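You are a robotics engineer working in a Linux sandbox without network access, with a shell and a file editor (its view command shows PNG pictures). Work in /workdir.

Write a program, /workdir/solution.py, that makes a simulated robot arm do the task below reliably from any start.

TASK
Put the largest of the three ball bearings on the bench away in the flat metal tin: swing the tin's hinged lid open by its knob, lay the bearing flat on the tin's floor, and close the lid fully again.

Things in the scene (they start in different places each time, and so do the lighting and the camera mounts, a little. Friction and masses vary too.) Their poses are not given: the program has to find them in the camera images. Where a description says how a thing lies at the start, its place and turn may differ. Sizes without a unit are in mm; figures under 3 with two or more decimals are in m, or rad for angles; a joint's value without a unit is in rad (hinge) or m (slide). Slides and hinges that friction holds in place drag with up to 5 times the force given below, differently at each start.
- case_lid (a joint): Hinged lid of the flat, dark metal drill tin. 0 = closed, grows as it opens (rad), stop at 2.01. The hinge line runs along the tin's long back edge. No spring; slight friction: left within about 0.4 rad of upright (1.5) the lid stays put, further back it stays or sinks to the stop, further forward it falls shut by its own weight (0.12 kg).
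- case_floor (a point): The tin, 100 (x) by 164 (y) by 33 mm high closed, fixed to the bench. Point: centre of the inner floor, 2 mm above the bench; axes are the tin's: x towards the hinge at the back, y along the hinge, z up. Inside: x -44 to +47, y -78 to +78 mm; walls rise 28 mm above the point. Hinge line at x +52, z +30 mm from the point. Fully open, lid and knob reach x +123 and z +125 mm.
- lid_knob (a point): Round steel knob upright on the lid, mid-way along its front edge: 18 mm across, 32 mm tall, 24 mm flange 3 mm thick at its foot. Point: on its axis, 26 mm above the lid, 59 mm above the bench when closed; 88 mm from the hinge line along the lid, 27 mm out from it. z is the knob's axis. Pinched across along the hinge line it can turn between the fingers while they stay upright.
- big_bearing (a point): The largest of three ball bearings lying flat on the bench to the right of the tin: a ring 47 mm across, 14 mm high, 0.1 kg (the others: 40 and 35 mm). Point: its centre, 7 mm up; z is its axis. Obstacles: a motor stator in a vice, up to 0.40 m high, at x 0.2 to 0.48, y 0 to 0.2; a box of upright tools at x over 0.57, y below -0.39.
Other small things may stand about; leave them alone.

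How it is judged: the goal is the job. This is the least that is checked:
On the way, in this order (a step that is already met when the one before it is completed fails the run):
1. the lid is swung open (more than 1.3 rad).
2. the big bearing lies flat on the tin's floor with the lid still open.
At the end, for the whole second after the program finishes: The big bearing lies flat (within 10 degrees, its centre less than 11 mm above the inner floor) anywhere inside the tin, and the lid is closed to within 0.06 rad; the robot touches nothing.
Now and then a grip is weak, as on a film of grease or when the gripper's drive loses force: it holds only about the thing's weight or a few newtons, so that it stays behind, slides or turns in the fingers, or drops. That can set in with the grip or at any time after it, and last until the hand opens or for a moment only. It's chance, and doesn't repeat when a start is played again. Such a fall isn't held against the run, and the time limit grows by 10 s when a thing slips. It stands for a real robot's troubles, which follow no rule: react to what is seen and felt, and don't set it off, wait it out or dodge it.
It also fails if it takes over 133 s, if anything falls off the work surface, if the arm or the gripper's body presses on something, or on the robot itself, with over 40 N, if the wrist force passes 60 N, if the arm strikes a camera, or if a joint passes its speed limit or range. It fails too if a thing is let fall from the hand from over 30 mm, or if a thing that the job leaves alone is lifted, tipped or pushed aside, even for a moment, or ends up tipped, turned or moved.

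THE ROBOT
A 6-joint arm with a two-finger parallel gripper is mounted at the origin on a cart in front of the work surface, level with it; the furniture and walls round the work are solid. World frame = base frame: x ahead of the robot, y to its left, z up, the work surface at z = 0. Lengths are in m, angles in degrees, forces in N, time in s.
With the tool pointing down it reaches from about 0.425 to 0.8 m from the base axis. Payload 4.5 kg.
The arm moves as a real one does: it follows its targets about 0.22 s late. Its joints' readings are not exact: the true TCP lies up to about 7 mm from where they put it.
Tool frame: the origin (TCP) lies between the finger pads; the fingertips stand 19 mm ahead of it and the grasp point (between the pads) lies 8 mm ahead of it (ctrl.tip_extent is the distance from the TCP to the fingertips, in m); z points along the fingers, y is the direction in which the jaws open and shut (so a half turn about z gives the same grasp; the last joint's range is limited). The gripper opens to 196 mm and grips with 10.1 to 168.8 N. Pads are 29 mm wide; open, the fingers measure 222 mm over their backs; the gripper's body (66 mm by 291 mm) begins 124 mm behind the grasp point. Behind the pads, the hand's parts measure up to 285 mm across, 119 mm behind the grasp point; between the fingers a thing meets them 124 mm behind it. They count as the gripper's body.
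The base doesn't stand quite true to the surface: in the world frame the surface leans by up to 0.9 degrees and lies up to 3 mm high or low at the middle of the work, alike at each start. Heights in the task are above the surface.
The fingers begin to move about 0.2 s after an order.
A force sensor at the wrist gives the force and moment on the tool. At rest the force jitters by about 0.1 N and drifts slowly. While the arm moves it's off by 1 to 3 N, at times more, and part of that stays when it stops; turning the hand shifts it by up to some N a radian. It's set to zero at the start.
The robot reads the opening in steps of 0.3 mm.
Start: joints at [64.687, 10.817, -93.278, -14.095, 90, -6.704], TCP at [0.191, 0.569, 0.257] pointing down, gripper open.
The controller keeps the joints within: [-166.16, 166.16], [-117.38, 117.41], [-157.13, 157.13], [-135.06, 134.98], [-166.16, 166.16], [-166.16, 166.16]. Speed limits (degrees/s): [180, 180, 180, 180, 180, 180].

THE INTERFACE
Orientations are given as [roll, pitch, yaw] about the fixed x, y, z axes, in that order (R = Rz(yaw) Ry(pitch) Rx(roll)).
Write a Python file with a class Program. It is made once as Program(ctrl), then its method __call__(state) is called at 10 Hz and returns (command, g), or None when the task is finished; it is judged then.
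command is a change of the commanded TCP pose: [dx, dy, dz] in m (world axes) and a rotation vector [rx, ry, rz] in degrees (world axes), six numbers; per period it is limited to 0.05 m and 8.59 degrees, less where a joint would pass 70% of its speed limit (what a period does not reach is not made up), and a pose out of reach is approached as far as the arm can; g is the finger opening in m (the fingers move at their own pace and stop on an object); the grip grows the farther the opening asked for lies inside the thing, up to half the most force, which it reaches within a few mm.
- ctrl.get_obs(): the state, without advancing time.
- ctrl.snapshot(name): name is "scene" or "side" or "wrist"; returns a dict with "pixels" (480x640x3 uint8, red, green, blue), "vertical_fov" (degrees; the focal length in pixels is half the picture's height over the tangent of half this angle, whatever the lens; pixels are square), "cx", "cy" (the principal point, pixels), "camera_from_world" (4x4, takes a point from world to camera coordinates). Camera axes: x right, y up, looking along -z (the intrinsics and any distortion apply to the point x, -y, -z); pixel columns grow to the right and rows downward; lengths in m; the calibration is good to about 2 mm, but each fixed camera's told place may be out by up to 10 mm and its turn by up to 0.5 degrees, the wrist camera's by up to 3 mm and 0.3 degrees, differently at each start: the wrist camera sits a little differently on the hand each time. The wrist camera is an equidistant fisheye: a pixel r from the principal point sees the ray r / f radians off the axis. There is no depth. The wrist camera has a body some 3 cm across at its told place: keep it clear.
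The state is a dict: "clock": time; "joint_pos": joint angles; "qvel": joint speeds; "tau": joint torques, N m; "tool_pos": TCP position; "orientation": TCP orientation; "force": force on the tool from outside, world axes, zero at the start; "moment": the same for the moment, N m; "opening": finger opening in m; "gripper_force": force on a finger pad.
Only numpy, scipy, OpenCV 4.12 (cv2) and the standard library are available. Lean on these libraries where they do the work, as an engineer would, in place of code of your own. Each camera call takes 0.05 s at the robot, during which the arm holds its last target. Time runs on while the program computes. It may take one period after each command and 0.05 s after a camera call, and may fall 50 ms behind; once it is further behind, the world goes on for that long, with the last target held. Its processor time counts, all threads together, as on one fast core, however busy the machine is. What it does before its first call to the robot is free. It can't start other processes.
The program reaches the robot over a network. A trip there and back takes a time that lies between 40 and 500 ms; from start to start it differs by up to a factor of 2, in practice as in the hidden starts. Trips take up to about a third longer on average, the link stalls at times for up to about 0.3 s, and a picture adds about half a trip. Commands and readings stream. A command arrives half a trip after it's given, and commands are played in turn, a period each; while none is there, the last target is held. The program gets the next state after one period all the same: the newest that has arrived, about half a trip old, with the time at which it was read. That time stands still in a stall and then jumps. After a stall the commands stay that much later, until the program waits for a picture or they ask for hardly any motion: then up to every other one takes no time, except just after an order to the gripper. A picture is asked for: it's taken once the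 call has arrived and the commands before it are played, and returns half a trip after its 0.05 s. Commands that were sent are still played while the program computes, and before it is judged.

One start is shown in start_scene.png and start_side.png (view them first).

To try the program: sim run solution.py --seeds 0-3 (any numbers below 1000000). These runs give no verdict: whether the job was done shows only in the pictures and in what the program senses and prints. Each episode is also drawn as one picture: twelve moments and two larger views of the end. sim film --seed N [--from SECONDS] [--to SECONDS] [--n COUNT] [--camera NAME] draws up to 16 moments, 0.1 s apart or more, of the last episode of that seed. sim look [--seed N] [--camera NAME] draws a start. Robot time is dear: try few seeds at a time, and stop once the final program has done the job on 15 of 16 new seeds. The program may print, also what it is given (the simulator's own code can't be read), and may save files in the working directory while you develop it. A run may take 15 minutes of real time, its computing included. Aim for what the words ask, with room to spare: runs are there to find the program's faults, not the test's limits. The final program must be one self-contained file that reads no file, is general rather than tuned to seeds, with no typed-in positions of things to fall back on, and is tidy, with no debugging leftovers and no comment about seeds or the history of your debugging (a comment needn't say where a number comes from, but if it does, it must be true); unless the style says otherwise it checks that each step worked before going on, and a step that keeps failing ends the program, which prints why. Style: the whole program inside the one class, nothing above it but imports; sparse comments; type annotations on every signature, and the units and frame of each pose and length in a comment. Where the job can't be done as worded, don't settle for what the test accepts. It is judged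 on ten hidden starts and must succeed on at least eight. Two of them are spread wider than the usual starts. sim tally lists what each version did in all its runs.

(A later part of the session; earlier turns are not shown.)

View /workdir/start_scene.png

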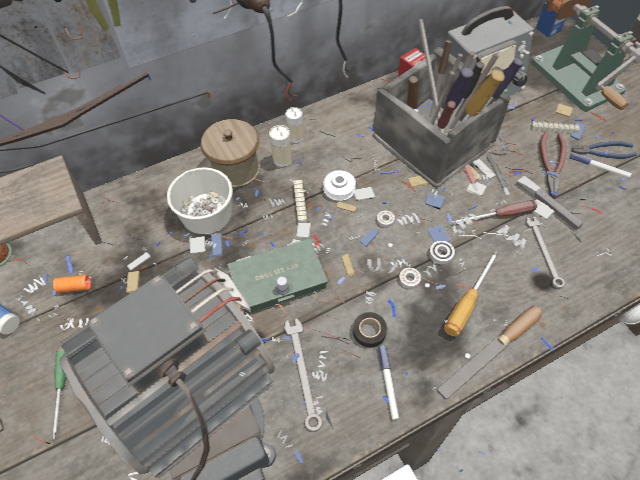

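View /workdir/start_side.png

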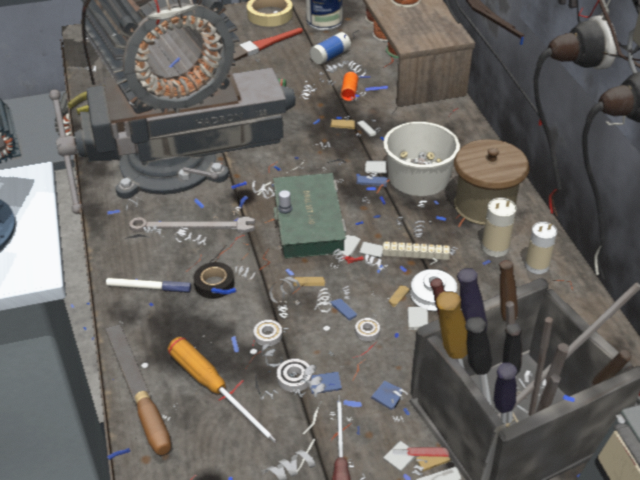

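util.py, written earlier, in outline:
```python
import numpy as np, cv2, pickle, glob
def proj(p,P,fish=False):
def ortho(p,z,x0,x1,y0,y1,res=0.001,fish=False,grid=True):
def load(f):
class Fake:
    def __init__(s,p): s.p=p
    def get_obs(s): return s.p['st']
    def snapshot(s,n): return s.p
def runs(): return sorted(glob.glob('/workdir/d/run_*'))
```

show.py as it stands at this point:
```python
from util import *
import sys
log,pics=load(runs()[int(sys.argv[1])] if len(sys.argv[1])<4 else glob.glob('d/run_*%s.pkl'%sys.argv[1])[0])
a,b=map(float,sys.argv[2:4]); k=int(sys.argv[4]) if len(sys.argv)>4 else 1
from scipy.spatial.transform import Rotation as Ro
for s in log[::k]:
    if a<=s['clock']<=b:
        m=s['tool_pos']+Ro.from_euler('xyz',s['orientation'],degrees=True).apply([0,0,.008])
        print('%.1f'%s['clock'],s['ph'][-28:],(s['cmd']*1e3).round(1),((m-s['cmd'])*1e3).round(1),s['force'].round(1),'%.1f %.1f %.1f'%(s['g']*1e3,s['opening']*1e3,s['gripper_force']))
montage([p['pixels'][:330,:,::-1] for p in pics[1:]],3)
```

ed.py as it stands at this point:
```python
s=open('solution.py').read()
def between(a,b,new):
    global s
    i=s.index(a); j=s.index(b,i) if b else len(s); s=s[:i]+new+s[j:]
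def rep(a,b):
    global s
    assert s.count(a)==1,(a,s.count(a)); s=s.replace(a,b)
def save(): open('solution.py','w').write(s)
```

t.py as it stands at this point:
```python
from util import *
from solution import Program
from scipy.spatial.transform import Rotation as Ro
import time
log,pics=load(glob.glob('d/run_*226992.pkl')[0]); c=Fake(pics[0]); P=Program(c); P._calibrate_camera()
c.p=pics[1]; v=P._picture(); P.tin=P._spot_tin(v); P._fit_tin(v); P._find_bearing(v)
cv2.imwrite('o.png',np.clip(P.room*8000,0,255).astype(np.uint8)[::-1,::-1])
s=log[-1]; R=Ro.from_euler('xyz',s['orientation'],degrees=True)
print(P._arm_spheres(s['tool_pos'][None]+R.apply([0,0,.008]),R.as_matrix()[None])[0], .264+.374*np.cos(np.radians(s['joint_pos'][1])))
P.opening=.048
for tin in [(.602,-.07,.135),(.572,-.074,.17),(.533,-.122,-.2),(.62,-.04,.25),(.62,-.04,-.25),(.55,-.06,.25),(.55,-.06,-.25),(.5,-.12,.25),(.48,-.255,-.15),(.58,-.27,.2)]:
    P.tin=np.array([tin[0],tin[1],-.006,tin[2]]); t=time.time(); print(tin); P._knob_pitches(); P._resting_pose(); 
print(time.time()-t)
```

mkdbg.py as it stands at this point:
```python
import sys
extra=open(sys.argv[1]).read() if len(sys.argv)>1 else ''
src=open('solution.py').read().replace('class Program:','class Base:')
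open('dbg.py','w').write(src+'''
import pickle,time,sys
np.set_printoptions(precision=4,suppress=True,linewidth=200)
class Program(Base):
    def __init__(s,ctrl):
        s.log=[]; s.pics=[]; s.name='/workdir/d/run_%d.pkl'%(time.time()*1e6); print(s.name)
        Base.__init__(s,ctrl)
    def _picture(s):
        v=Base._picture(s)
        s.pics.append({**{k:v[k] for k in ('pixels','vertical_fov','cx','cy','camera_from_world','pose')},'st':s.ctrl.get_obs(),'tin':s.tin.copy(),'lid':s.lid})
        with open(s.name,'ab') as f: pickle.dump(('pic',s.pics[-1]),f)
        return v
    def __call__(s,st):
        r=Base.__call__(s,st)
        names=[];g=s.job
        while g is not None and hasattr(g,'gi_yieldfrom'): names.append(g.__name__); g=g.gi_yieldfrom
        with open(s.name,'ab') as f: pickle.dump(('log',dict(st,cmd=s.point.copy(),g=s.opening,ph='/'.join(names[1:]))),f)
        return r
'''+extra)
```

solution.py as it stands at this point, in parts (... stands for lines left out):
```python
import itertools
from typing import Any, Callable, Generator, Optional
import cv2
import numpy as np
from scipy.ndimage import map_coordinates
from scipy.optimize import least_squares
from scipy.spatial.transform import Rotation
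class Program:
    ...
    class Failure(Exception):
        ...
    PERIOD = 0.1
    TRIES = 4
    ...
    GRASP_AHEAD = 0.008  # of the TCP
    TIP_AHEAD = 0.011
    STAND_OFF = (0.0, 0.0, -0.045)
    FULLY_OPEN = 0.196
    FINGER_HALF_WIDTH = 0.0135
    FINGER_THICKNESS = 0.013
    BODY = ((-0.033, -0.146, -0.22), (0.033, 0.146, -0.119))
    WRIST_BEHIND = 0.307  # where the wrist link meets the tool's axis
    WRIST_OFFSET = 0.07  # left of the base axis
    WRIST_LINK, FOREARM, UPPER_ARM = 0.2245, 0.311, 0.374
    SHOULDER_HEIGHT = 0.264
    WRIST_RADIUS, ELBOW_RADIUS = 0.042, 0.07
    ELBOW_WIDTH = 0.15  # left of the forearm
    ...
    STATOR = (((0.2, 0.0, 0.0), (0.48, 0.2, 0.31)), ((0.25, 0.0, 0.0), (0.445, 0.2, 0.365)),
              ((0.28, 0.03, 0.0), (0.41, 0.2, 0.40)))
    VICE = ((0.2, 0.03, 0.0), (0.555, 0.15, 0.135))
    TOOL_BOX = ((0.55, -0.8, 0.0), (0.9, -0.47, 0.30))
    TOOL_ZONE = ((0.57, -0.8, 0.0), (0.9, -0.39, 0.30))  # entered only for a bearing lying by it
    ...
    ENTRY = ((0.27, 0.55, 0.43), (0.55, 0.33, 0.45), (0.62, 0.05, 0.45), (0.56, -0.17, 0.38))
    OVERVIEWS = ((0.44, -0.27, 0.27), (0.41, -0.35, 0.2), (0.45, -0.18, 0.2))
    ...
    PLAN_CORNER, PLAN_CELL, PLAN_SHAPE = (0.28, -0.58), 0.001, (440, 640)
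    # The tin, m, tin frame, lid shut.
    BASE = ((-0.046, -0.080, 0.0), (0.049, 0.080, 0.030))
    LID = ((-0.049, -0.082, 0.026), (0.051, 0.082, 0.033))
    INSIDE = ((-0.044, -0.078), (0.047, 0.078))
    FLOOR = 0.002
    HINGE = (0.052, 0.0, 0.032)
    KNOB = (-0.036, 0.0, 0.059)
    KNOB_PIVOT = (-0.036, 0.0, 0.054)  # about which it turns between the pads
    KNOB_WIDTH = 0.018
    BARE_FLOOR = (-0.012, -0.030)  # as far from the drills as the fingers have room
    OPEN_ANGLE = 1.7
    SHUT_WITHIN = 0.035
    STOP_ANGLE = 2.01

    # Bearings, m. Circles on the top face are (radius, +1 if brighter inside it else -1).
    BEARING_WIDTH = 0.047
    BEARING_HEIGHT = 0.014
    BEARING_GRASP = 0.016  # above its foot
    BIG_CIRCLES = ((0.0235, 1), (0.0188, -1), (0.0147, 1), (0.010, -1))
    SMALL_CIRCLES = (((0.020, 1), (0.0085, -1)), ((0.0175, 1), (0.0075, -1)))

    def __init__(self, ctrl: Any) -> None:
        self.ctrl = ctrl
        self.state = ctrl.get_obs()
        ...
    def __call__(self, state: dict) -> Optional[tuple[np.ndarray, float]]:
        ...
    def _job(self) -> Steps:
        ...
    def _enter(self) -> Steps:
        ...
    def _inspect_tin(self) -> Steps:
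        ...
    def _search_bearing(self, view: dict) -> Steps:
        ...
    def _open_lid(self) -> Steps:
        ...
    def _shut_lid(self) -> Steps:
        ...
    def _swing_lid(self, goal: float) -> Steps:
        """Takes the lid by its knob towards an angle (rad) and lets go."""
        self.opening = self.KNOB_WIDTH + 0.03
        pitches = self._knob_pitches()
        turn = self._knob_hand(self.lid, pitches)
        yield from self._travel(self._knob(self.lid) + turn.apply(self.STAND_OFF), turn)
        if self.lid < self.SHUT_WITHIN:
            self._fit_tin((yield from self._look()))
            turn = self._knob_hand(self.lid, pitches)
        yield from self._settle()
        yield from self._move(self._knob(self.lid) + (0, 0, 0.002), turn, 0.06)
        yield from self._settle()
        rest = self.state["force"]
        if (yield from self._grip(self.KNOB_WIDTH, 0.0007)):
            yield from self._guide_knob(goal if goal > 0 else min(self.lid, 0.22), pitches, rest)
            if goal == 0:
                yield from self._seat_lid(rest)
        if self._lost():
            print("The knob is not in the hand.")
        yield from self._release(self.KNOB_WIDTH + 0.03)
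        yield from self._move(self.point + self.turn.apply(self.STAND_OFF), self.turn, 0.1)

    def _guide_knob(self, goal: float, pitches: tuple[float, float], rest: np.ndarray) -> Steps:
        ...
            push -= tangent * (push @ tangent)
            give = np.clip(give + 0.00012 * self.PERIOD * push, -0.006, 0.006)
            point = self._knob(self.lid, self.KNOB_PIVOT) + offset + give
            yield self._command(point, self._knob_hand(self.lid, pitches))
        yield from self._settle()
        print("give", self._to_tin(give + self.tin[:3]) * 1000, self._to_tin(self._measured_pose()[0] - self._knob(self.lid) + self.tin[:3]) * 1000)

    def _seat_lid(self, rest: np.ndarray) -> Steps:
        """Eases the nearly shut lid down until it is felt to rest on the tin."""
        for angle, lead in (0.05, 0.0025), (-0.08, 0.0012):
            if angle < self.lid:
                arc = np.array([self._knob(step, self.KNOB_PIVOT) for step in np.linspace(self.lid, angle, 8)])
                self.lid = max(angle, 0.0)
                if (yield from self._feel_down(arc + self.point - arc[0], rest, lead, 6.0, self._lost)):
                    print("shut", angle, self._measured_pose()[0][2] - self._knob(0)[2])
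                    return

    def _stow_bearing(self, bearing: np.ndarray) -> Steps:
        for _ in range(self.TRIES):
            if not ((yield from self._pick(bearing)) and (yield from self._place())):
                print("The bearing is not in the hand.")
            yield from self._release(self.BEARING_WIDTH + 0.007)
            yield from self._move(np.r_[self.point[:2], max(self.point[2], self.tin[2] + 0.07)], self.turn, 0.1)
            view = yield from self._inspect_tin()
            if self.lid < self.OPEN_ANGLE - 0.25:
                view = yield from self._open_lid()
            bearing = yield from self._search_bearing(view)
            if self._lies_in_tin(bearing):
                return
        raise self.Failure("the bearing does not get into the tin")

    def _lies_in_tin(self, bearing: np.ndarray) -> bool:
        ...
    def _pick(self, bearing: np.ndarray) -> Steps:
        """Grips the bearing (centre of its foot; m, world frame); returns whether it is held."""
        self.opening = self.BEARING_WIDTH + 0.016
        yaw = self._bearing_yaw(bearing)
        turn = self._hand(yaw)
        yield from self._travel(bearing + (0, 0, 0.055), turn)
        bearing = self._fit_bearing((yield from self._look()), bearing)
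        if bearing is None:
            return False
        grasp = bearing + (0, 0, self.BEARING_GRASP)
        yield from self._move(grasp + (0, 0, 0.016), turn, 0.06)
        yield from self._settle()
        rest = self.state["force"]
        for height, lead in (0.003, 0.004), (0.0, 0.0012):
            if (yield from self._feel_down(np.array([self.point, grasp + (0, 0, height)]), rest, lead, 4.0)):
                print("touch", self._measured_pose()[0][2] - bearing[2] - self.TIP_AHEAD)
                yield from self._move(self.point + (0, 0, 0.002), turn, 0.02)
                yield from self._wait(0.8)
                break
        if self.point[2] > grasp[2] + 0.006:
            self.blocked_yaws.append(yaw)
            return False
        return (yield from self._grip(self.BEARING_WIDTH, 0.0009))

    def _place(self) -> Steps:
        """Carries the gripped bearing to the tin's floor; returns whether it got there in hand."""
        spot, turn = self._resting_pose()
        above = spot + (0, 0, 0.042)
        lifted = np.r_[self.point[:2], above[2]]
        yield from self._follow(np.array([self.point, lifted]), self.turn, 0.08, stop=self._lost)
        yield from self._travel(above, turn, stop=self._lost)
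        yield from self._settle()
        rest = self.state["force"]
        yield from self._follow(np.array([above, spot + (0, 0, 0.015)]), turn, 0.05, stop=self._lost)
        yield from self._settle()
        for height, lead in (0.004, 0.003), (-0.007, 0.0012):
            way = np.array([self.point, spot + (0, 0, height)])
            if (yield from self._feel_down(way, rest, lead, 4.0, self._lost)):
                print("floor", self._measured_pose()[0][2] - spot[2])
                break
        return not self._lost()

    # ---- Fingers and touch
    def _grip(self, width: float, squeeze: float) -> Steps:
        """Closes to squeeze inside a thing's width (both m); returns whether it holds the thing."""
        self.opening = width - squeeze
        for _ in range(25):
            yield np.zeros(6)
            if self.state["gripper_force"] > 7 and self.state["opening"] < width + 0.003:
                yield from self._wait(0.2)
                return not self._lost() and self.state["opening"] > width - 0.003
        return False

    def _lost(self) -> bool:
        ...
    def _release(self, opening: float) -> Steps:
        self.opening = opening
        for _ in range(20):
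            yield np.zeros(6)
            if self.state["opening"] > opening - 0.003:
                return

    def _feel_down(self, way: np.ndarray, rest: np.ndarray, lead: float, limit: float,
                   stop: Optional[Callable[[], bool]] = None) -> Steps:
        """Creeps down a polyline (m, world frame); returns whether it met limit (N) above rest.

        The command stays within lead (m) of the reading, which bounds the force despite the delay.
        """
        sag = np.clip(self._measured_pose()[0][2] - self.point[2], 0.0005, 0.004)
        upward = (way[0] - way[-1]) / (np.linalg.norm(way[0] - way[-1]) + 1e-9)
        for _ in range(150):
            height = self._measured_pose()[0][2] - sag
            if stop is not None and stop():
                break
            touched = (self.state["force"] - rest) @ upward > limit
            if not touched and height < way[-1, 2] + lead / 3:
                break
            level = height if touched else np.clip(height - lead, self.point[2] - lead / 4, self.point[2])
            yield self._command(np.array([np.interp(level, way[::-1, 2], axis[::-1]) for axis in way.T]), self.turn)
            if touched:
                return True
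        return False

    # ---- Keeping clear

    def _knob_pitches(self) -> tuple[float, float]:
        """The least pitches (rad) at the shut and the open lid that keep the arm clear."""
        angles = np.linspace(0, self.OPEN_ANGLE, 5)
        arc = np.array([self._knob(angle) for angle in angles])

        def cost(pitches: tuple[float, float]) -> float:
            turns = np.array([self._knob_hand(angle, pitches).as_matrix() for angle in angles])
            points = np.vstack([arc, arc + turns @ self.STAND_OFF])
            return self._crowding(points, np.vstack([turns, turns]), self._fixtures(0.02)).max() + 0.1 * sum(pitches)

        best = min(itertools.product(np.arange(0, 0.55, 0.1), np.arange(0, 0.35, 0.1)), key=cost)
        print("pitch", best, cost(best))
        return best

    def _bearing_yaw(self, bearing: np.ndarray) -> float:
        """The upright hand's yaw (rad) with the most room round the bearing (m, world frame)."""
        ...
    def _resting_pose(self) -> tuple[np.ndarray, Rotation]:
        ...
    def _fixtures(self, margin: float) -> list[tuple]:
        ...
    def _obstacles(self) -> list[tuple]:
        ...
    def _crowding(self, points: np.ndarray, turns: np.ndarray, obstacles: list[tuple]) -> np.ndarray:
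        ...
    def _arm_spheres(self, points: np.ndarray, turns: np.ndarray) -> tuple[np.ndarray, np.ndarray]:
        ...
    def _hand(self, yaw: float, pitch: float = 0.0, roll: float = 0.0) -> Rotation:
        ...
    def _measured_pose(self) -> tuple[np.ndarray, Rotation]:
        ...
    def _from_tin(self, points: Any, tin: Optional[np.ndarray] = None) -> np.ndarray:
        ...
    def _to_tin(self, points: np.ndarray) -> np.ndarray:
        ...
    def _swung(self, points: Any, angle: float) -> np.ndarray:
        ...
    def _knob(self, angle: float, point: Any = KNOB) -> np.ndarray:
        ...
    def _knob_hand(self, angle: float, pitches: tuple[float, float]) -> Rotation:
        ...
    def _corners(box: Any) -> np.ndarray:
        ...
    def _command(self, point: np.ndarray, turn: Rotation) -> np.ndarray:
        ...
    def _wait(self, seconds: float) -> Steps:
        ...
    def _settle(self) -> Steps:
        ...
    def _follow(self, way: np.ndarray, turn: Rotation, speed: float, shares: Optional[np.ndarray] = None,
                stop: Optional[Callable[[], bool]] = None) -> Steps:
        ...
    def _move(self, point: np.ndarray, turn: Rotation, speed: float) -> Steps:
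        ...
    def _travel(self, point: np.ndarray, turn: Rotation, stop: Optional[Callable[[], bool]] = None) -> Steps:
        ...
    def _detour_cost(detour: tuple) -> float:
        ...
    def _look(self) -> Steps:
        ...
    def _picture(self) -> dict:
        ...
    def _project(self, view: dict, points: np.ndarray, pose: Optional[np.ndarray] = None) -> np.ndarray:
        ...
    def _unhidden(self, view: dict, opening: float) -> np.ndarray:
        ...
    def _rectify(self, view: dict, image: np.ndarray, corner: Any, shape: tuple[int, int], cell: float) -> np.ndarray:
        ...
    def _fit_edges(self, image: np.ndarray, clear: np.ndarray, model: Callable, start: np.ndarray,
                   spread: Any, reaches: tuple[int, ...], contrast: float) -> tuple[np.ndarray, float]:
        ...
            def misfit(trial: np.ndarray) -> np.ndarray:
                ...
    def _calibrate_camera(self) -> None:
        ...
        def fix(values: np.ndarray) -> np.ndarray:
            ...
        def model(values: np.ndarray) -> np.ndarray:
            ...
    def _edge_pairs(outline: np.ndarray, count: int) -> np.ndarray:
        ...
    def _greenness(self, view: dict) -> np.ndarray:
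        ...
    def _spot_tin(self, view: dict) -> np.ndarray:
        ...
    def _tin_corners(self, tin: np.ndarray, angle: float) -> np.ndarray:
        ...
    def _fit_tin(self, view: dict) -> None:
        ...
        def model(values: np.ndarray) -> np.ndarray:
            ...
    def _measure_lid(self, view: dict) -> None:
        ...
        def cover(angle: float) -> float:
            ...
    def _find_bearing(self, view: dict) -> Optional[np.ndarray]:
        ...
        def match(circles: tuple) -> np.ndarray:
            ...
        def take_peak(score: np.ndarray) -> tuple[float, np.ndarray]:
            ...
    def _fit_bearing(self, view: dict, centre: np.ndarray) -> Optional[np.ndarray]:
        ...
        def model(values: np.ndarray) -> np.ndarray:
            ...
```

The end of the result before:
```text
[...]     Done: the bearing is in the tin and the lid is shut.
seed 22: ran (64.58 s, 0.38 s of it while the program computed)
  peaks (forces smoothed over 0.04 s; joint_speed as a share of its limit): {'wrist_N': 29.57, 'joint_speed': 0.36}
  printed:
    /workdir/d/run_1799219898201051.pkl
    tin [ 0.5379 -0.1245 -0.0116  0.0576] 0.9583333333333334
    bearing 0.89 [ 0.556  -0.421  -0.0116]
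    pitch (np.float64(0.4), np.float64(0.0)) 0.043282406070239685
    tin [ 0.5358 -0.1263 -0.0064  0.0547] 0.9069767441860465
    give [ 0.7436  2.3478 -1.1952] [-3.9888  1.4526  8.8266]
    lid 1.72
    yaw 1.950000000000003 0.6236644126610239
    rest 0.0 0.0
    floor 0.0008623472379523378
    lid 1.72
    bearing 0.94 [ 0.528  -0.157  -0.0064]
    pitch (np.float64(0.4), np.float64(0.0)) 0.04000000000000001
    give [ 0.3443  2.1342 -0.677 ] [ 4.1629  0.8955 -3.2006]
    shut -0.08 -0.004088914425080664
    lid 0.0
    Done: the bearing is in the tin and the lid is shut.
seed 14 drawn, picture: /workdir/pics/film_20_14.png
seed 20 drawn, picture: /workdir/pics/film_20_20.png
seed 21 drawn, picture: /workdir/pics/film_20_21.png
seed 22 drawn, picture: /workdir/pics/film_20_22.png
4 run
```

```bash
cd /workdir; cat > pk.py <<'E'
from util import *
import sys
for f in runs()[-int(sys.argv[1]):]:
    log,_=load(f); d={}
    for s in log:
        k='/'.join(s['ph'].split('/')[:3]); d[k]=max(d.get(k,0),np.linalg.norm(s['force']))
    print(f[-10:-4],{k:round(v) for k,v in d.items() if v>12})
E
python3 pk.py 4; python3 show.py 017857 33.5 38 1 | cut -c1-130; python3 show.py 193716 34 39 2 | cut -c1-130;  python3 show.py 179410 50 57 2 | cut -c1-130
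```

```text
017857 {'_open_lid/_swing_lid/_guide_knob': 15, '_stow_bearing/_release': 39}
179410 {'_open_lid/_swing_lid/_guide_knob': 15, '_stow_bearing/_release': 14, '_shut_lid/_swing_lid/_seat_lid': 13, '_shut_lid/_swing_lid/_release': 31}
193716 {'_stow_bearing/_release': 47, '_stow_bearing/_move/_follow': 48, '_shut_lid/_swing_lid/_guide_knob': 14, '_shut_lid/_swing_lid/_release': 34}
201051 {'_stow_bearing/_release': 15, '_shut_lid/_swing_lid/_guide_knob': 17, '_shut_lid/_swing_lid/_seat_lid': 14, '_shut_lid/_swing_lid/_release': 30}
33.5 ow_bearing/_place/_feel_down [ 594.1 -100.2   19.8] [0.1 0.1 3.8] [-0.1  0.2 -1.8] 46.1 46.6 17.2
33.6 ow_bearing/_place/_feel_down [ 594.1 -100.2   19.3] [0.1 0.1 3.8] [ 0.   0.1 -1.9] 46.1 46.6 17.2
33.7 ow_bearing/_place/_feel_down [ 594.1 -100.2   18.8] [0.1 0.2 3.6] [-0.1  0.2 -1.6] 46.1 46.6 17.2
33.8 ow_bearing/_place/_feel_down [ 594.1 -100.2   18.8] [0.1 0.2 3. ] [-0.3  0.  -1.8] 46.1 46.6 17.2
33.9 ow_bearing/_place/_feel_down [ 594.1 -100.2   18.8] [0.1 0.2 2.5] [-0.1  0.  -1.7] 46.1 46.6 17.2
34.0 ow_bearing/_place/_feel_down [ 594.1 -100.2   18.8] [0.1 0.2 2. ] [-0.2  0.  -1.2] 46.1 46.6 17.2
34.1 ow_bearing/_place/_feel_down [ 594.1 -100.2   18.5] [0.1 0.2 1.8] [-0.2  0.1 -1.2] 46.1 46.6 17.2
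34.2 ow_bearing/_place/_feel_down [ 594.1 -100.2   18.2] [0.1 0.2 1.7] [-0.3  0.4 -1.4] 46.1 46.6 17.2
34.3 ow_bearing/_place/_feel_down [ 594.1 -100.2   17.9] [0.1 0.2 1.6] [-0.2  0.2 -1.3] 46.1 46.6 17.2
34.4 ow_bearing/_place/_feel_down [ 594.1 -100.2   17.6] [0.1 0.2 1.7] [ 0.1  0.1 -1.3] 46.1 46.6 17.2
34.5 ow_bearing/_place/_feel_down [ 594.1 -100.2   17.3] [0.1 0.2 2. ] [ 0.   0.1 -1.2] 46.1 46.6 17.2
34.6 ow_bearing/_place/_feel_down [ 594.1 -100.2   17. ] [0.1 0.1 2.2] [ 0.1  0.1 -1.3] 46.1 46.6 17.2
34.7 ow_bearing/_place/_feel_down [ 594.1 -100.2   16.7] [0.1 0.1 2.3] [ 0.2 -0.1 -1.4] 46.1 46.6 17.2
34.8 ow_bearing/_place/_feel_down [ 594.1 -100.2   16.4] [0.1 0.2 2.3] [ 0.2  0.1 -1.5] 46.1 46.6 17.2
34.9 ow_bearing/_place/_feel_down [ 594.1 -100.2   16.1] [0.1 0.2 2.3] [ 0.4  0.1 -1.2] 46.1 46.6 17.2
35.0 ow_bearing/_place/_feel_down [ 594.1 -100.2   15.8] [0.1 0.2 2.3] [ 0.2  0.3 -1.4] 46.1 46.6 17.2
35.1 ow_bearing/_place/_feel_down [ 594.1 -100.2   15.5] [0.1 0.2 2.3] [ 0.   0.  -1.3] 46.1 46.6 17.2
35.2 ow_bearing/_place/_feel_down [ 594.1 -100.2   15.2] [0.1 0.2 2.3] [ 0.1  0.1 -1.3] 46.1 46.6 17.2
35.3 ow_bearing/_place/_feel_down [ 594.1 -100.2   14.9] [0.1 0.2 2.3] [ 0.1  0.2 -1.5] 46.1 46.6 17.2
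35.4 ow_bearing/_place/_feel_down [ 594.1 -100.2   14.6] [0.1 0.2 2.3] [ 0.1 -0.2 -1.2] 46.1 46.6 17.2
35.5 ow_bearing/_place/_feel_down [ 594.1 -100.2   14.3] [0.1 0.2 2.3] [ 0.  -0.  -1.2] 46.1 46.6 17.2
35.6 ow_bearing/_place/_feel_down [ 594.1 -100.2   14. ] [0.1 0.1 2.3] [ 0.1 -0.1 -1.3] 46.1 46.6 17.2
35.7 ow_bearing/_place/_feel_down [ 594.1 -100.2   13.7] [0.1 0.2 2.3] [ 0.1 -0.  -1.2] 46.1 46.6 17.2
35.8 ow_bearing/_place/_feel_down [ 594.1 -100.2   13.4] [0.1 0.2 2.3] [-0.1 -0.  -1.3] 46.1 46.6 17.2
35.9 ow_bearing/_place/_feel_down [ 594.1 -100.2   13.1] [0.1 0.2 2.3] [-0.2  0.2 -1.4] 46.1 46.6 17.2
36.0 ow_bearing/_place/_feel_down [ 594.1 -100.2   12.8] [0.1 0.2 2.3] [ 0.1  0.2 -1.4] 46.1 46.6 17.2
36.1 ow_bearing/_place/_feel_down [ 594.1 -100.2   12.5] [0.1 0.2 2.3] [-0.1  0.2 -1.4] 46.1 46.6 17.2
36.2 ow_bearing/_place/_feel_down [ 594.1 -100.2   12.2] [0.1 0.2 2.3] [-0.1  0.3 -1.3] 46.1 46.6 17.2
36.3 ow_bearing/_place/_feel_down [ 594.1 -100.2   11.9] [0.1 0.2 2.3] [ 0.1  0.4 -1.3] 46.1 46.6 17.2
36.4 ow_bearing/_place/_feel_down [ 594.1 -100.2   11.6] [0.1 0.2 2.3] [-0.1  0.3 -1.4] 46.1 46.6 17.2
36.5 ow_bearing/_place/_feel_down [ 594.1 -100.2   11.3] [0.1 0.1 2.4] [-2.4  1.1  2.3] 46.1 46.6 18.8
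36.6 ow_bearing/_place/_feel_down [ 594.1 -100.2   12.1] [0.2 0.1 1.5] [-6.2  2.3  7.8] 46.1 46.6 21.3
36.7 _stow_bearing/_release [ 594.1 -100.2   12.1] [0.2 0.1 1.5] [-10.6   3.4  13.8] 54.0 46.6 24.1
36.8 _stow_bearing/_release [ 594.1 -100.2   12.1] [0.3 0.1 1.4] [-14.9   4.8  19.5] 54.0 46.6 26.8
36.9 _stow_bearing/_release [ 594.1 -100.2   12.1] [0.3 0.1 1.3] [-19.5   6.1  25.8] 54.0 46.6 29.8
37.0 _stow_bearing/_release [ 594.1 -100.2   12.1] [0.3 0.1 1.3] [-23.    6.9  30.5] 54.0 46.3 32.0
37.1 _stow_bearing/_release [ 594.1 -100.2   12.1] [0.3 0.1 1.3] [-23.2   6.8  30.8] 54.0 46.3 32.2
34.0 _stow_bearing/_place/_settle [571.8 -87.5  30.7] [0.  0.1 1.4] [ 0.   0.4 -0.7] 46.1 46.6 16.5
34.3 ow_bearing/_place/_feel_down [571.8 -87.5  29.9] [0.1 0.1 1.4] [ 0.1  0.1 -0.6] 46.1 46.6 16.5
34.5 ow_bearing/_place/_feel_down [571.8 -87.5  28.4] [0.1 0.1 2.7] [ 0.1  0.  -0.7] 46.1 46.6 16.5
34.7 ow_bearing/_place/_feel_down [571.8 -87.5  27.5] [0.1 0.1 3.6] [ 0.2  0.1 -0.7] 46.1 46.6 16.5
34.8 ow_bearing/_place/_feel_down [571.8 -87.5  27. ] [0.1 0.1 3.6] [ 0.3 -0.  -0.6] 46.1 46.6 16.5
35.0 ow_bearing/_place/_feel_down [571.8 -87.5  25.6] [0.1 0.1 3.6] [ 0.1 -0.1 -0.7] 46.1 46.6 16.5
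35.3 ow_bearing/_place/_feel_down [571.8 -87.5  24.5] [0.  0.1 3.6] [ 0.2 -0.4 -0.8] 46.1 46.6 16.5
35.5 ow_bearing/_place/_feel_down [571.8 -87.5  23.8] [0.1 0.1 3.6] [ 0.2 -0.4 -0.6] 46.1 46.6 16.5
35.6 ow_bearing/_place/_feel_down [571.8 -87.5  22.6] [0.1 0.1 3.6] [ 0.1 -0.3 -0.5] 46.1 46.6 16.5
35.9 ow_bearing/_place/_feel_down [571.8 -87.5  21.5] [0.  0.1 3.6] [-0.  -0.3 -0.8] 46.1 46.6 16.5
36.0 ow_bearing/_place/_feel_down [571.8 -87.5  20.8] [0.1 0.1 3.6] [-0.2 -0.1 -0.8] 46.1 46.6 16.5
36.3 ow_bearing/_place/_feel_down [571.8 -87.5  19.7] [0.1 0.1 3.5] [ 0.1 -0.3 -0.6] 46.1 46.6 16.5
36.4 ow_bearing/_place/_feel_down [571.8 -87.5  19.7] [0.  0.1 2.5] [-0.1 -0.1 -0.6] 46.1 46.6 16.5
36.7 ow_bearing/_place/_feel_down [571.8 -87.5  19.4] [0.1 0.1 1.9] [-0.2  0.1 -0.2] 46.1 46.6 16.5
36.8 ow_bearing/_place/_feel_down [571.8 -87.5  18.8] [0.  0.1 1.7] [-0.1  0.1 -0.4] 46.1 46.6 16.5
37.1 ow_bearing/_place/_feel_down [571.8 -87.5  18.2] [0.1 0.1 1.9] [ 0.2 -0.1 -0.3] 46.1 46.6 16.5
37.2 ow_bearing/_place/_feel_down [571.8 -87.5  17.6] [0.1 0.1 2.3] [ 0.2 -0.1 -0.3] 46.1 46.6 16.5
37.5 ow_bearing/_place/_feel_down [571.8 -87.5  17. ] [0.1 0.1 2.3] [-0.  -0.2 -0.3] 46.1 46.6 16.5
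37.7 ow_bearing/_place/_feel_down [571.8 -87.5  16.4] [0.1 0.1 2.3] [ 0.1 -0.2 -0.5] 46.1 46.6 16.5
37.8 ow_bearing/_place/_feel_down [571.8 -87.5  15.8] [0.1 0.1 2.3] [-0.  -0.4 -0.4] 46.1 46.6 16.5
38.0 ow_bearing/_place/_feel_down [571.8 -87.5  15.2] [0.1 0.1 2.3] [ 0.  -0.2 -0.3] 46.1 46.6 16.5
38.2 ow_bearing/_place/_feel_down [571.8 -87.5  14.6] [0.1 0.1 2.3] [ 0.3 -0.4 -0.6] 46.1 46.6 16.5
38.4 ow_bearing/_place/_feel_down [571.8 -87.5  14. ] [0.1 0.1 2.4] [ 0.5 -0.3 -0.8] 46.1 46.6 16.5
38.6 ow_bearing/_place/_feel_down [571.8 -87.5  13.4] [0.2 0.1 2.4] [-0.1 -0.1  1.2] 46.1 46.6 16.5
38.9 _stow_bearing/_release [571.8 -87.5  14.2] [ 0.5 -0.   1.5] [-1.4  0.3  6.3] 54.0 46.6 16.5
50.1 ing_lid/_seat_lid/_feel_down [ 527.2 -135.6   61.3] [ 1.2 -0.6  3.7] [-3.5 -2.   4.7] 17.3 17.6 17.6
50.3 ing_lid/_seat_lid/_feel_down [ 526.7 -135.6   60.2] [ 1.1 -0.6  3.7] [-3.3 -1.9  4.3] 17.3 17.6 17.6
50.5 ing_lid/_seat_lid/_feel_down [ 526.3 -135.6   59.1] [ 1.1 -0.6  3.6] [-3.5 -2.3  4.4] 17.3 17.6 17.6
50.7 ing_lid/_seat_lid/_feel_down [ 525.9 -135.6   58. ] [ 1.  -0.6  3.6] [-3.5 -2.7  4.4] 17.3 17.6 17.6
50.9 ing_lid/_seat_lid/_feel_down [ 525.5 -135.6   56.9] [ 1.  -0.6  3.7] [-3.3 -3.   4.3] 17.3 17.6 17.6
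51.1 ing_lid/_seat_lid/_feel_down [ 525.1 -135.6   55.7] [ 1.  -0.6  3.7] [-3.  -3.2  4.4] 17.3 17.6 17.7
51.3 ing_lid/_seat_lid/_feel_down [ 524.7 -135.6   54.5] [ 0.9 -0.6  3.7] [-2.9 -3.4  4.4] 17.3 17.6 17.7
51.5 ing_lid/_seat_lid/_feel_down [ 524.3 -135.6   53.5] [ 0.9 -0.6  3.7] [-2.7 -3.2  4.1] 17.3 17.6 17.7
51.7 ing_lid/_seat_lid/_feel_down [ 524.2 -135.6   53. ] [ 0.7 -0.6  3. ] [-2.9 -3.5  4.3] 17.3 17.6 17.7
51.9 ing_lid/_seat_lid/_feel_down [ 524.1 -135.6   52.7] [ 0.4 -0.6  2.2] [-2.9 -3.8  4. ] 17.3 17.6 17.7
52.1 ing_lid/_seat_lid/_feel_down [ 523.9 -135.6   52.1] [ 0.3 -0.6  1.8] [-2.6 -3.6  3.6] 17.3 17.6 17.7
52.3 ing_lid/_seat_lid/_feel_down [ 523.7 -135.6   51.5] [ 0.4 -0.6  2. ] [-2.8 -4.   3.8] 17.3 17.6 17.7
52.5 ing_lid/_seat_lid/_feel_down [ 523.6 -135.6   50.9] [ 0.4 -0.6  2.1] [-2.8 -4.   3.8] 17.3 17.6 17.7
52.7 ing_lid/_seat_lid/_feel_down [ 523.4 -135.6   50.3] [ 0.4 -0.6  2.2] [-2.7 -4.   3.8] 17.3 17.6 17.8
52.9 ing_lid/_seat_lid/_feel_down [ 523.2 -135.6   49.7] [ 0.4 -0.6  2.2] [-2.7 -3.9  3.7] 17.3 17.6 17.8
53.1 ing_lid/_seat_lid/_feel_down [ 523.1 -135.6   49.1] [ 0.4 -0.6  2.2] [-2.5 -3.9  3.7] 17.3 17.6 17.8
53.3 ing_lid/_seat_lid/_feel_down [ 522.9 -135.6   48.5] [ 0.4 -0.6  2.2] [-2.3 -3.9  3.3] 17.3 17.6 17.8
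53.5 ing_lid/_seat_lid/_feel_down [ 522.8 -135.6   47.9] [ 0.4 -0.6  2.2] [-2.6 -3.7  3.5] 17.3 17.6 17.8
53.7 ing_lid/_seat_lid/_feel_down [ 522.7 -135.6   47.3] [ 0.3 -0.6  2.2] [-2.6 -3.7  3.2] 17.3 17.6 17.8
53.9 ing_lid/_seat_lid/_feel_down [ 522.5 -135.6   46.7] [ 0.3 -0.7  2.2] [-2.4 -3.7  3.4] 17.3 17.6 17.8
54.1 ing_lid/_seat_lid/_feel_down [ 522.5 -135.6   46.7] [ 0.3 -0.7  1.9] [-6.8 -1.8 11.3] 17.3 17.6 17.7
54.3 shut_lid/_swing_lid/_release [ 522.5 -135.6   46.7] [ 0.4 -0.7  1.7] [-11.7   0.3  20.4] 48.0 17.6 17.6
54.5 shut_lid/_swing_lid/_release [ 522.5 -135.6   46.7] [ 0.4 -0.8  1.6] [-15.4   2.2  27.1] 48.0 17.6 17.6
54.7 shut_lid/_swing_lid/_release [ 522.5 -135.6   46.7] [ 0.5 -0.3  1.1] [ 1.6 -0.2  0.1] 48.0 21.4 0.0
54.9 lid/_swing_lid/_move/_follow [ 523.  -135.6   49.7] [-0.5  0.2 -2.8] [1.1 0.  0.2] 48.0 46.9 0.0
55.1 lid/_swing_lid/_move/_follow [ 526.4 -135.6   68.9] [ -3.9   0.2 -22.1] [1.1 0.  0.2] 48.0 48.1 0.0
55.3 lid/_swing_lid/_move/_follow [ 529.8 -135.5   88.1] [ -7.4   0.3 -41.3] [ 1.5 -0.3  0.4] 48.0 48.1 0.0
55.5 _inspect_tin/_travel/_follow [ 529.4 -138.    92.9] [ -6.2   2.7 -38.8] [ 0.6 -0.3 -1. ] 48.0 48.1 0.0
55.7 _inspect_tin/_travel/_follow [ 522.3 -156.5  107. ] [  5.1  20.9 -33.9] [ 0.7 -0.2  0.3] 48.0 48.1 0.0
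55.9 _inspect_tin/_travel/_follow [ 510.3 -187.6  130.8] [ 19.4  51.7 -43.4] [ 1.2 -0.3 -0.1] 48.0 48.1 0.0
56.1 _inspect_tin/_travel/_follow [ 497.3 -221.4  156.6] [ 30.7  78.6 -59.9] [ 2.1 -0.3 -0. ] 48.0 48.1 0.0
56.3 _inspect_tin/_travel/_follow [ 487.3 -247.2  176.3] [ 33.1  85.7 -65.1] [ 1.3  0.1 -0.7] 48.0 48.1 0.0
56.5 _inspect_tin/_travel/_follow [ 483.6 -256.8  183.7] [ 24.6  62.1 -47.1] [ 0.8 -0.9 -0.3] 48.0 48.1 0.0
56.7 lid/_inspect_tin/_look/_wait [ 483.6 -256.8  183.7] [ 13.5  31.8 -23.7] [ 0.7 -1.1  1.2] 48.0 48.1 0.0
56.9 lid/_inspect_tin/_look/_wait [ 483.6 -256.8  183.7] [ 4.1  9.1 -6.4] [-0.1 -0.9  0.6] 48.0 48.1 0.0
```

```bash
cd /workdir; cat > e6.py <<'E'
from ed import *
import ed
between("    def _feel_down(","    # ---- Keeping clear",'''    def _feel_down(self, way: np.ndarray, slow_below: float, rest: np.ndarray, limit: float,
                   stop: Optional[Callable[[], bool]] = None) -> Steps:
        """Creeps down a polyline (m, world frame); returns whether it met limit (N) above rest.

        The arm is stiff and its readings are late, so where contact is due, below the height
        slow_below (m), it creeps very slowly, and it pauses whenever the link stalls.
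        """
        upward = (way[0] - way[-1]) / (np.linalg.norm(way[0] - way[-1]) + 1e-9)
        clock, periods_at_end = None, 0
        while periods_at_end < 8 and not (stop is not None and stop()):
            if (self.state["force"] - rest) @ upward > limit:
                yield self._command(np.r_[self.point[:2], self._measured_pose()[0][2] - 0.0005], self.turn)
                return True
            speed = 0.0013 if self.point[2] < slow_below else 0.0045
            level = self.point[2] - (speed * self.PERIOD if self.state["clock"] != clock else 0.0)
            clock = self.state["clock"]
            periods_at_end += level <= way[-1, 2]
            yield self._command(np.array([np.interp(level, way[::-1, 2], axis[::-1]) for axis in way.T]), self.turn)
        return False

    def _ease_off(self, height: float) -> Steps:
        """Rises by height (m) after a touch and waits for the load to go."""
        yield from self._move(self.point + (0, 0, height), self.turn, 0.02)
        yield from self._wait(0.7)

''')
between("    def _seat_lid(","    def _stow_bearing(",'''    def _seat_lid(self, rest: np.ndarray) -> Steps:
        """Eases the nearly shut lid down until it is felt to rest on the tin."""
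        offset = self.point - self._knob(self.lid, self.KNOB_PIVOT)
        arc = np.array([self._knob(angle, self.KNOB_PIVOT) for angle in np.linspace(self.lid, -0.07, 10)]) + offset
        slow_below = (self._knob(0.025, self.KNOB_PIVOT) + offset)[2]
        t = yield from self._feel_down(arc, slow_below, rest, 7.0, self._lost)
        print("shut", t, self.point[2] - slow_below)
        self.lid = 0.0

''')
between("        for height, lead in (0.003","        if self.point[2] > grasp",'''        if (yield from self._feel_down(np.array([self.point, grasp]), grasp[2] + 0.001, rest, 4.0)):
            print("touch", self._measured_pose()[0][2] - bearing[2] - self.TIP_AHEAD)
            yield from self._ease_off(0.003)
''')
rep("grasp + (0, 0, 0.016), turn","grasp + (0, 0, 0.013), turn")
between("        for height, lead in (0.004","        return not self._lost()\n\n    # ---- Fing",'''        way = np.array([self.point, spot - (0, 0, 0.006)])
        if (yield from self._feel_down(way, spot[2] + 0.003, rest, 3.0, self._lost)):
            print("floor", self._measured_pose()[0][2] - spot[2])
            yield from self._ease_off(0.001)
''')
rep("spot + (0, 0, 0.015)]","spot + (0, 0, 0.013)]")
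rep("BEARING_GRASP = 0.016","BEARING_GRASP = 0.017")
rep("KNOB_PIVOT = (-0.036, 0.0, 0.054)","KNOB_PIVOT = (-0.036, 0.0, 0.0545)")
rep("self._knob(self.lid) + (0, 0, 0.002), turn","self._knob(self.lid) + (0, 0, 0.002 if goal == 0 else 0.0), turn")
rep("np.arange(0, 0.55, 0.1), np.arange(0, 0.35, 0.1)","np.arange(0, 0.75, 0.1), np.arange(0, 0.45, 0.1)")
save()
E
python3 e6.py; python3 t.py | tail -31| paste - - - ; python3 mkdbg.py; sim run dbg.py --seeds 14,21,30,31 | grep -v -e travel -e '  cal' -e '  fit'; python3 pk.py 4
```

```text
(0.602, -0.07, 0.135)	pitch (np.float64(0.4), np.float64(0.1)) 0.05	rest 0.12 0.0
(0.572, -0.074, 0.17)	pitch (np.float64(0.5), np.float64(0.1)) 0.06	rest 0.12 0.0037338453641622966
(0.533, -0.122, -0.2)	pitch (np.float64(0.30000000000000004), np.float64(0.0)) 0.030000000000000006	rest 0.02 0.0029769481495441974
(0.62, -0.04, 0.25)	pitch (np.float64(0.4), np.float64(0.1)) 0.05	rest 0.2 0.002788132397841403
(0.62, -0.04, -0.25)	pitch (np.float64(0.4), np.float64(0.1)) 0.05	rest 0.2 1.1766275397085808
(0.55, -0.06, 0.25)	pitch (np.float64(0.7000000000000001), np.float64(0.2)) 0.09000000000000002	rest 0.2 0.4985623772265626
(0.55, -0.06, -0.25)	pitch (np.float64(0.4), np.float64(0.1)) 0.05	rest 0.2 0.5998823445139156
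(0.5, -0.12, 0.25)	pitch (np.float64(0.7000000000000001), np.float64(0.0)) 3.118615602239567	rest 0.04 0.0
(0.48, -0.255, -0.15)	pitch (np.float64(0.0), np.float64(0.0)) 0.08850197073313036	rest 0.0 0.0
(0.58, -0.27, 0.2)	pitch (np.float64(0.0), np.float64(0.0)) 0.16012000623737432	rest 0.0 0.4859839161824926
0.02135324478149414		
seed 14: ran (64.31 s, 0.33 s of it while the program computed)
  peaks (forces smoothed over 0.04 s; joint_speed as a share of its limit): {'wrist_N': 21.11, 'joint_speed': 0.23}
  printed:
    /workdir/d/run_1799220011728608.pkl
    tin [ 0.6054 -0.0677 -0.0099  0.1395] 0.9166666666666666
    bearing 0.94 [ 0.589  -0.295  -0.0099]
    pitch (np.float64(0.4), np.float64(0.1)) 0.05
    tin [ 0.6022 -0.0706 -0.006   0.1355] 0.8255813953488372
    give [ 0.7112  2.4657 -0.7035] [-2.8578  1.6308  6.5843]
    lid 1.72
    yaw -0.7999999999999992 0.030559627862712276
    rest 0.12 0.0
    floor -0.0012690371813364777
    lid 1.72
    bearing 0.95 [ 0.595 -0.099 -0.006]
    pitch (np.float64(0.4), np.float64(0.1)) 0.05
    give [ 0.2405  1.8413 -0.4529] [ 3.7205  0.8345 -2.3751]
    shut True -0.002620211077505874
    lid 0.0
    Done: the bearing is in the tin and the lid is shut.
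seed 21: ran (66.22 s, 0.41 s of it while the program computed)
  peaks (forces smoothed over 0.04 s; joint_speed as a share of its limit): {'wrist_N': 22.75, 'joint_speed': 0.26}
  printed:
    /workdir/d/run_1799220011671283.pkl
    tin [ 0.5902 -0.061  -0.0124 -0.1701] 0.96875
    bearing 0.84 [ 0.516  -0.406  -0.0124]
    pitch (np.float64(0.4), np.float64(0.1)) 0.05
    tin [ 0.5883 -0.0626 -0.0065 -0.1713] 0.9186046511627907
    give [0.448  2.571  0.4006] [-4.2785  1.3465  6.6351]
    lid 1.7
    yaw -1.5499999999999998 0.3589572863466789
    rest 0.18 0.00823924857597225
    floor -0.0003451950981048016
    lid 1.69
    bearing 0.95 [ 0.572  -0.086  -0.0065]
    pitch (np.float64(0.4), np.float64(0.1)) 0.05
    give [ 0.2462  1.3063 -0.3314] [ 3.6995  0.7295 -2.278 ]
    shut True -0.003788489618190269
    lid 0.0
    Done: the bearing is in the tin and the lid is shut.
seed 30: ran (59.11 s, 0.3 s of it while the program computed)
  peaks (forces smoothed over 0.04 s; joint_speed as a share of its limit): {'wrist_N': 19.45, 'joint_speed': 0.27}
  printed:
    /workdir/d/run_1799220011732182.pkl
    tin [ 0.4745 -0.2251 -0.0064  0.0302] 0.90625
    bearing 0.93 [ 0.414  -0.426  -0.0064]
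    pitch (np.float64(0.0), np.float64(0.0)) 0.003248549354400468
    tin [ 0.4735 -0.2251 -0.0055  0.0308] 0.8571428571428571
    give [0.7218 1.1569 0.0879] [-3.3453  0.5041  6.7232]
    lid 1.7
    yaw 0.0500000000000016 0.0005767154251485213
    rest 0.0 0.0
    floor 8.158170637159907e-05
    lid 1.71
    bearing 0.92 [ 0.463  -0.254  -0.0055]
    pitch (np.float64(0.0), np.float64(0.0)) 0.003045057108625353
    give [ 0.3922  0.7896 -0.6274] [ 3.769   0.3637 -3.0326]
    shut True -0.001806441170685881
    lid 0.0
    Done: the bearing is in the tin and the lid is shut.
seed 31: ran (65.25 s, 0.42 s of it while the program computed)
  peaks (forces smoothed over 0.04 s; joint_speed as a share of its limit): {'wrist_N': 21.78, 'joint_speed': 0.36}
  printed:
    /workdir/d/run_1799220011736064.pkl
    tin [ 0.548  -0.1734 -0.0099 -0.0245] 0.9583333333333334
    bearing 0.92 [ 0.567  -0.413  -0.0099]
    pitch (np.float64(0.0), np.float64(0.0)) 0.0
    tin [ 0.5472 -0.1732 -0.0065 -0.0193] 0.8536585365853658
    give [0.5372 1.7229 0.1091] [-3.3954  1.2702  7.031 ]
    lid 1.7
    yaw 1.8000000000000032 0.46610166904743133
    rest 0.0 0.0
    floor 0.002125070661160647
    lid 1.71
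    bearing 0.92 [ 0.534  -0.203  -0.0065]
    pitch (np.float64(0.0), np.float64(0.0)) 0.0
    give [ 0.8016  1.4948 -0.845 ] [ 3.749   0.7297 -3.4512]
    shut True -0.0018662014349218256
    lid 0.0
    Done: the bearing is in the tin and the lid is shut.
seed 14 drawn, picture: /workdir/pics/film_24_14.png
seed 21 drawn, picture: /workdir/pics/film_24_21.png
seed 30 drawn, picture: /workdir/pics/film_24_30.png
seed 31 drawn, picture: /workdir/pics/film_24_31.png
4 run
671283 {'_shut_lid/_swing_lid/_guide_knob': 13, '_shut_lid/_swing_lid/_seat_lid': 15, '_shut_lid/_swing_lid/_release': 23}
728608 {'_open_lid/_swing_lid/_guide_knob': 13, '_shut_lid/_swing_lid/_seat_lid': 14, '_shut_lid/_swing_lid/_release': 21}
732182 {'_open_lid/_swing_lid/_guide_knob': 13, '_shut_lid/_swing_lid/_release': 19}
736064 {'_open_lid/_swing_lid/_guide_knob': 13, '_shut_lid/_swing_lid/_guide_knob': 12, '_shut_lid/_swing_lid/_release': 22}
```

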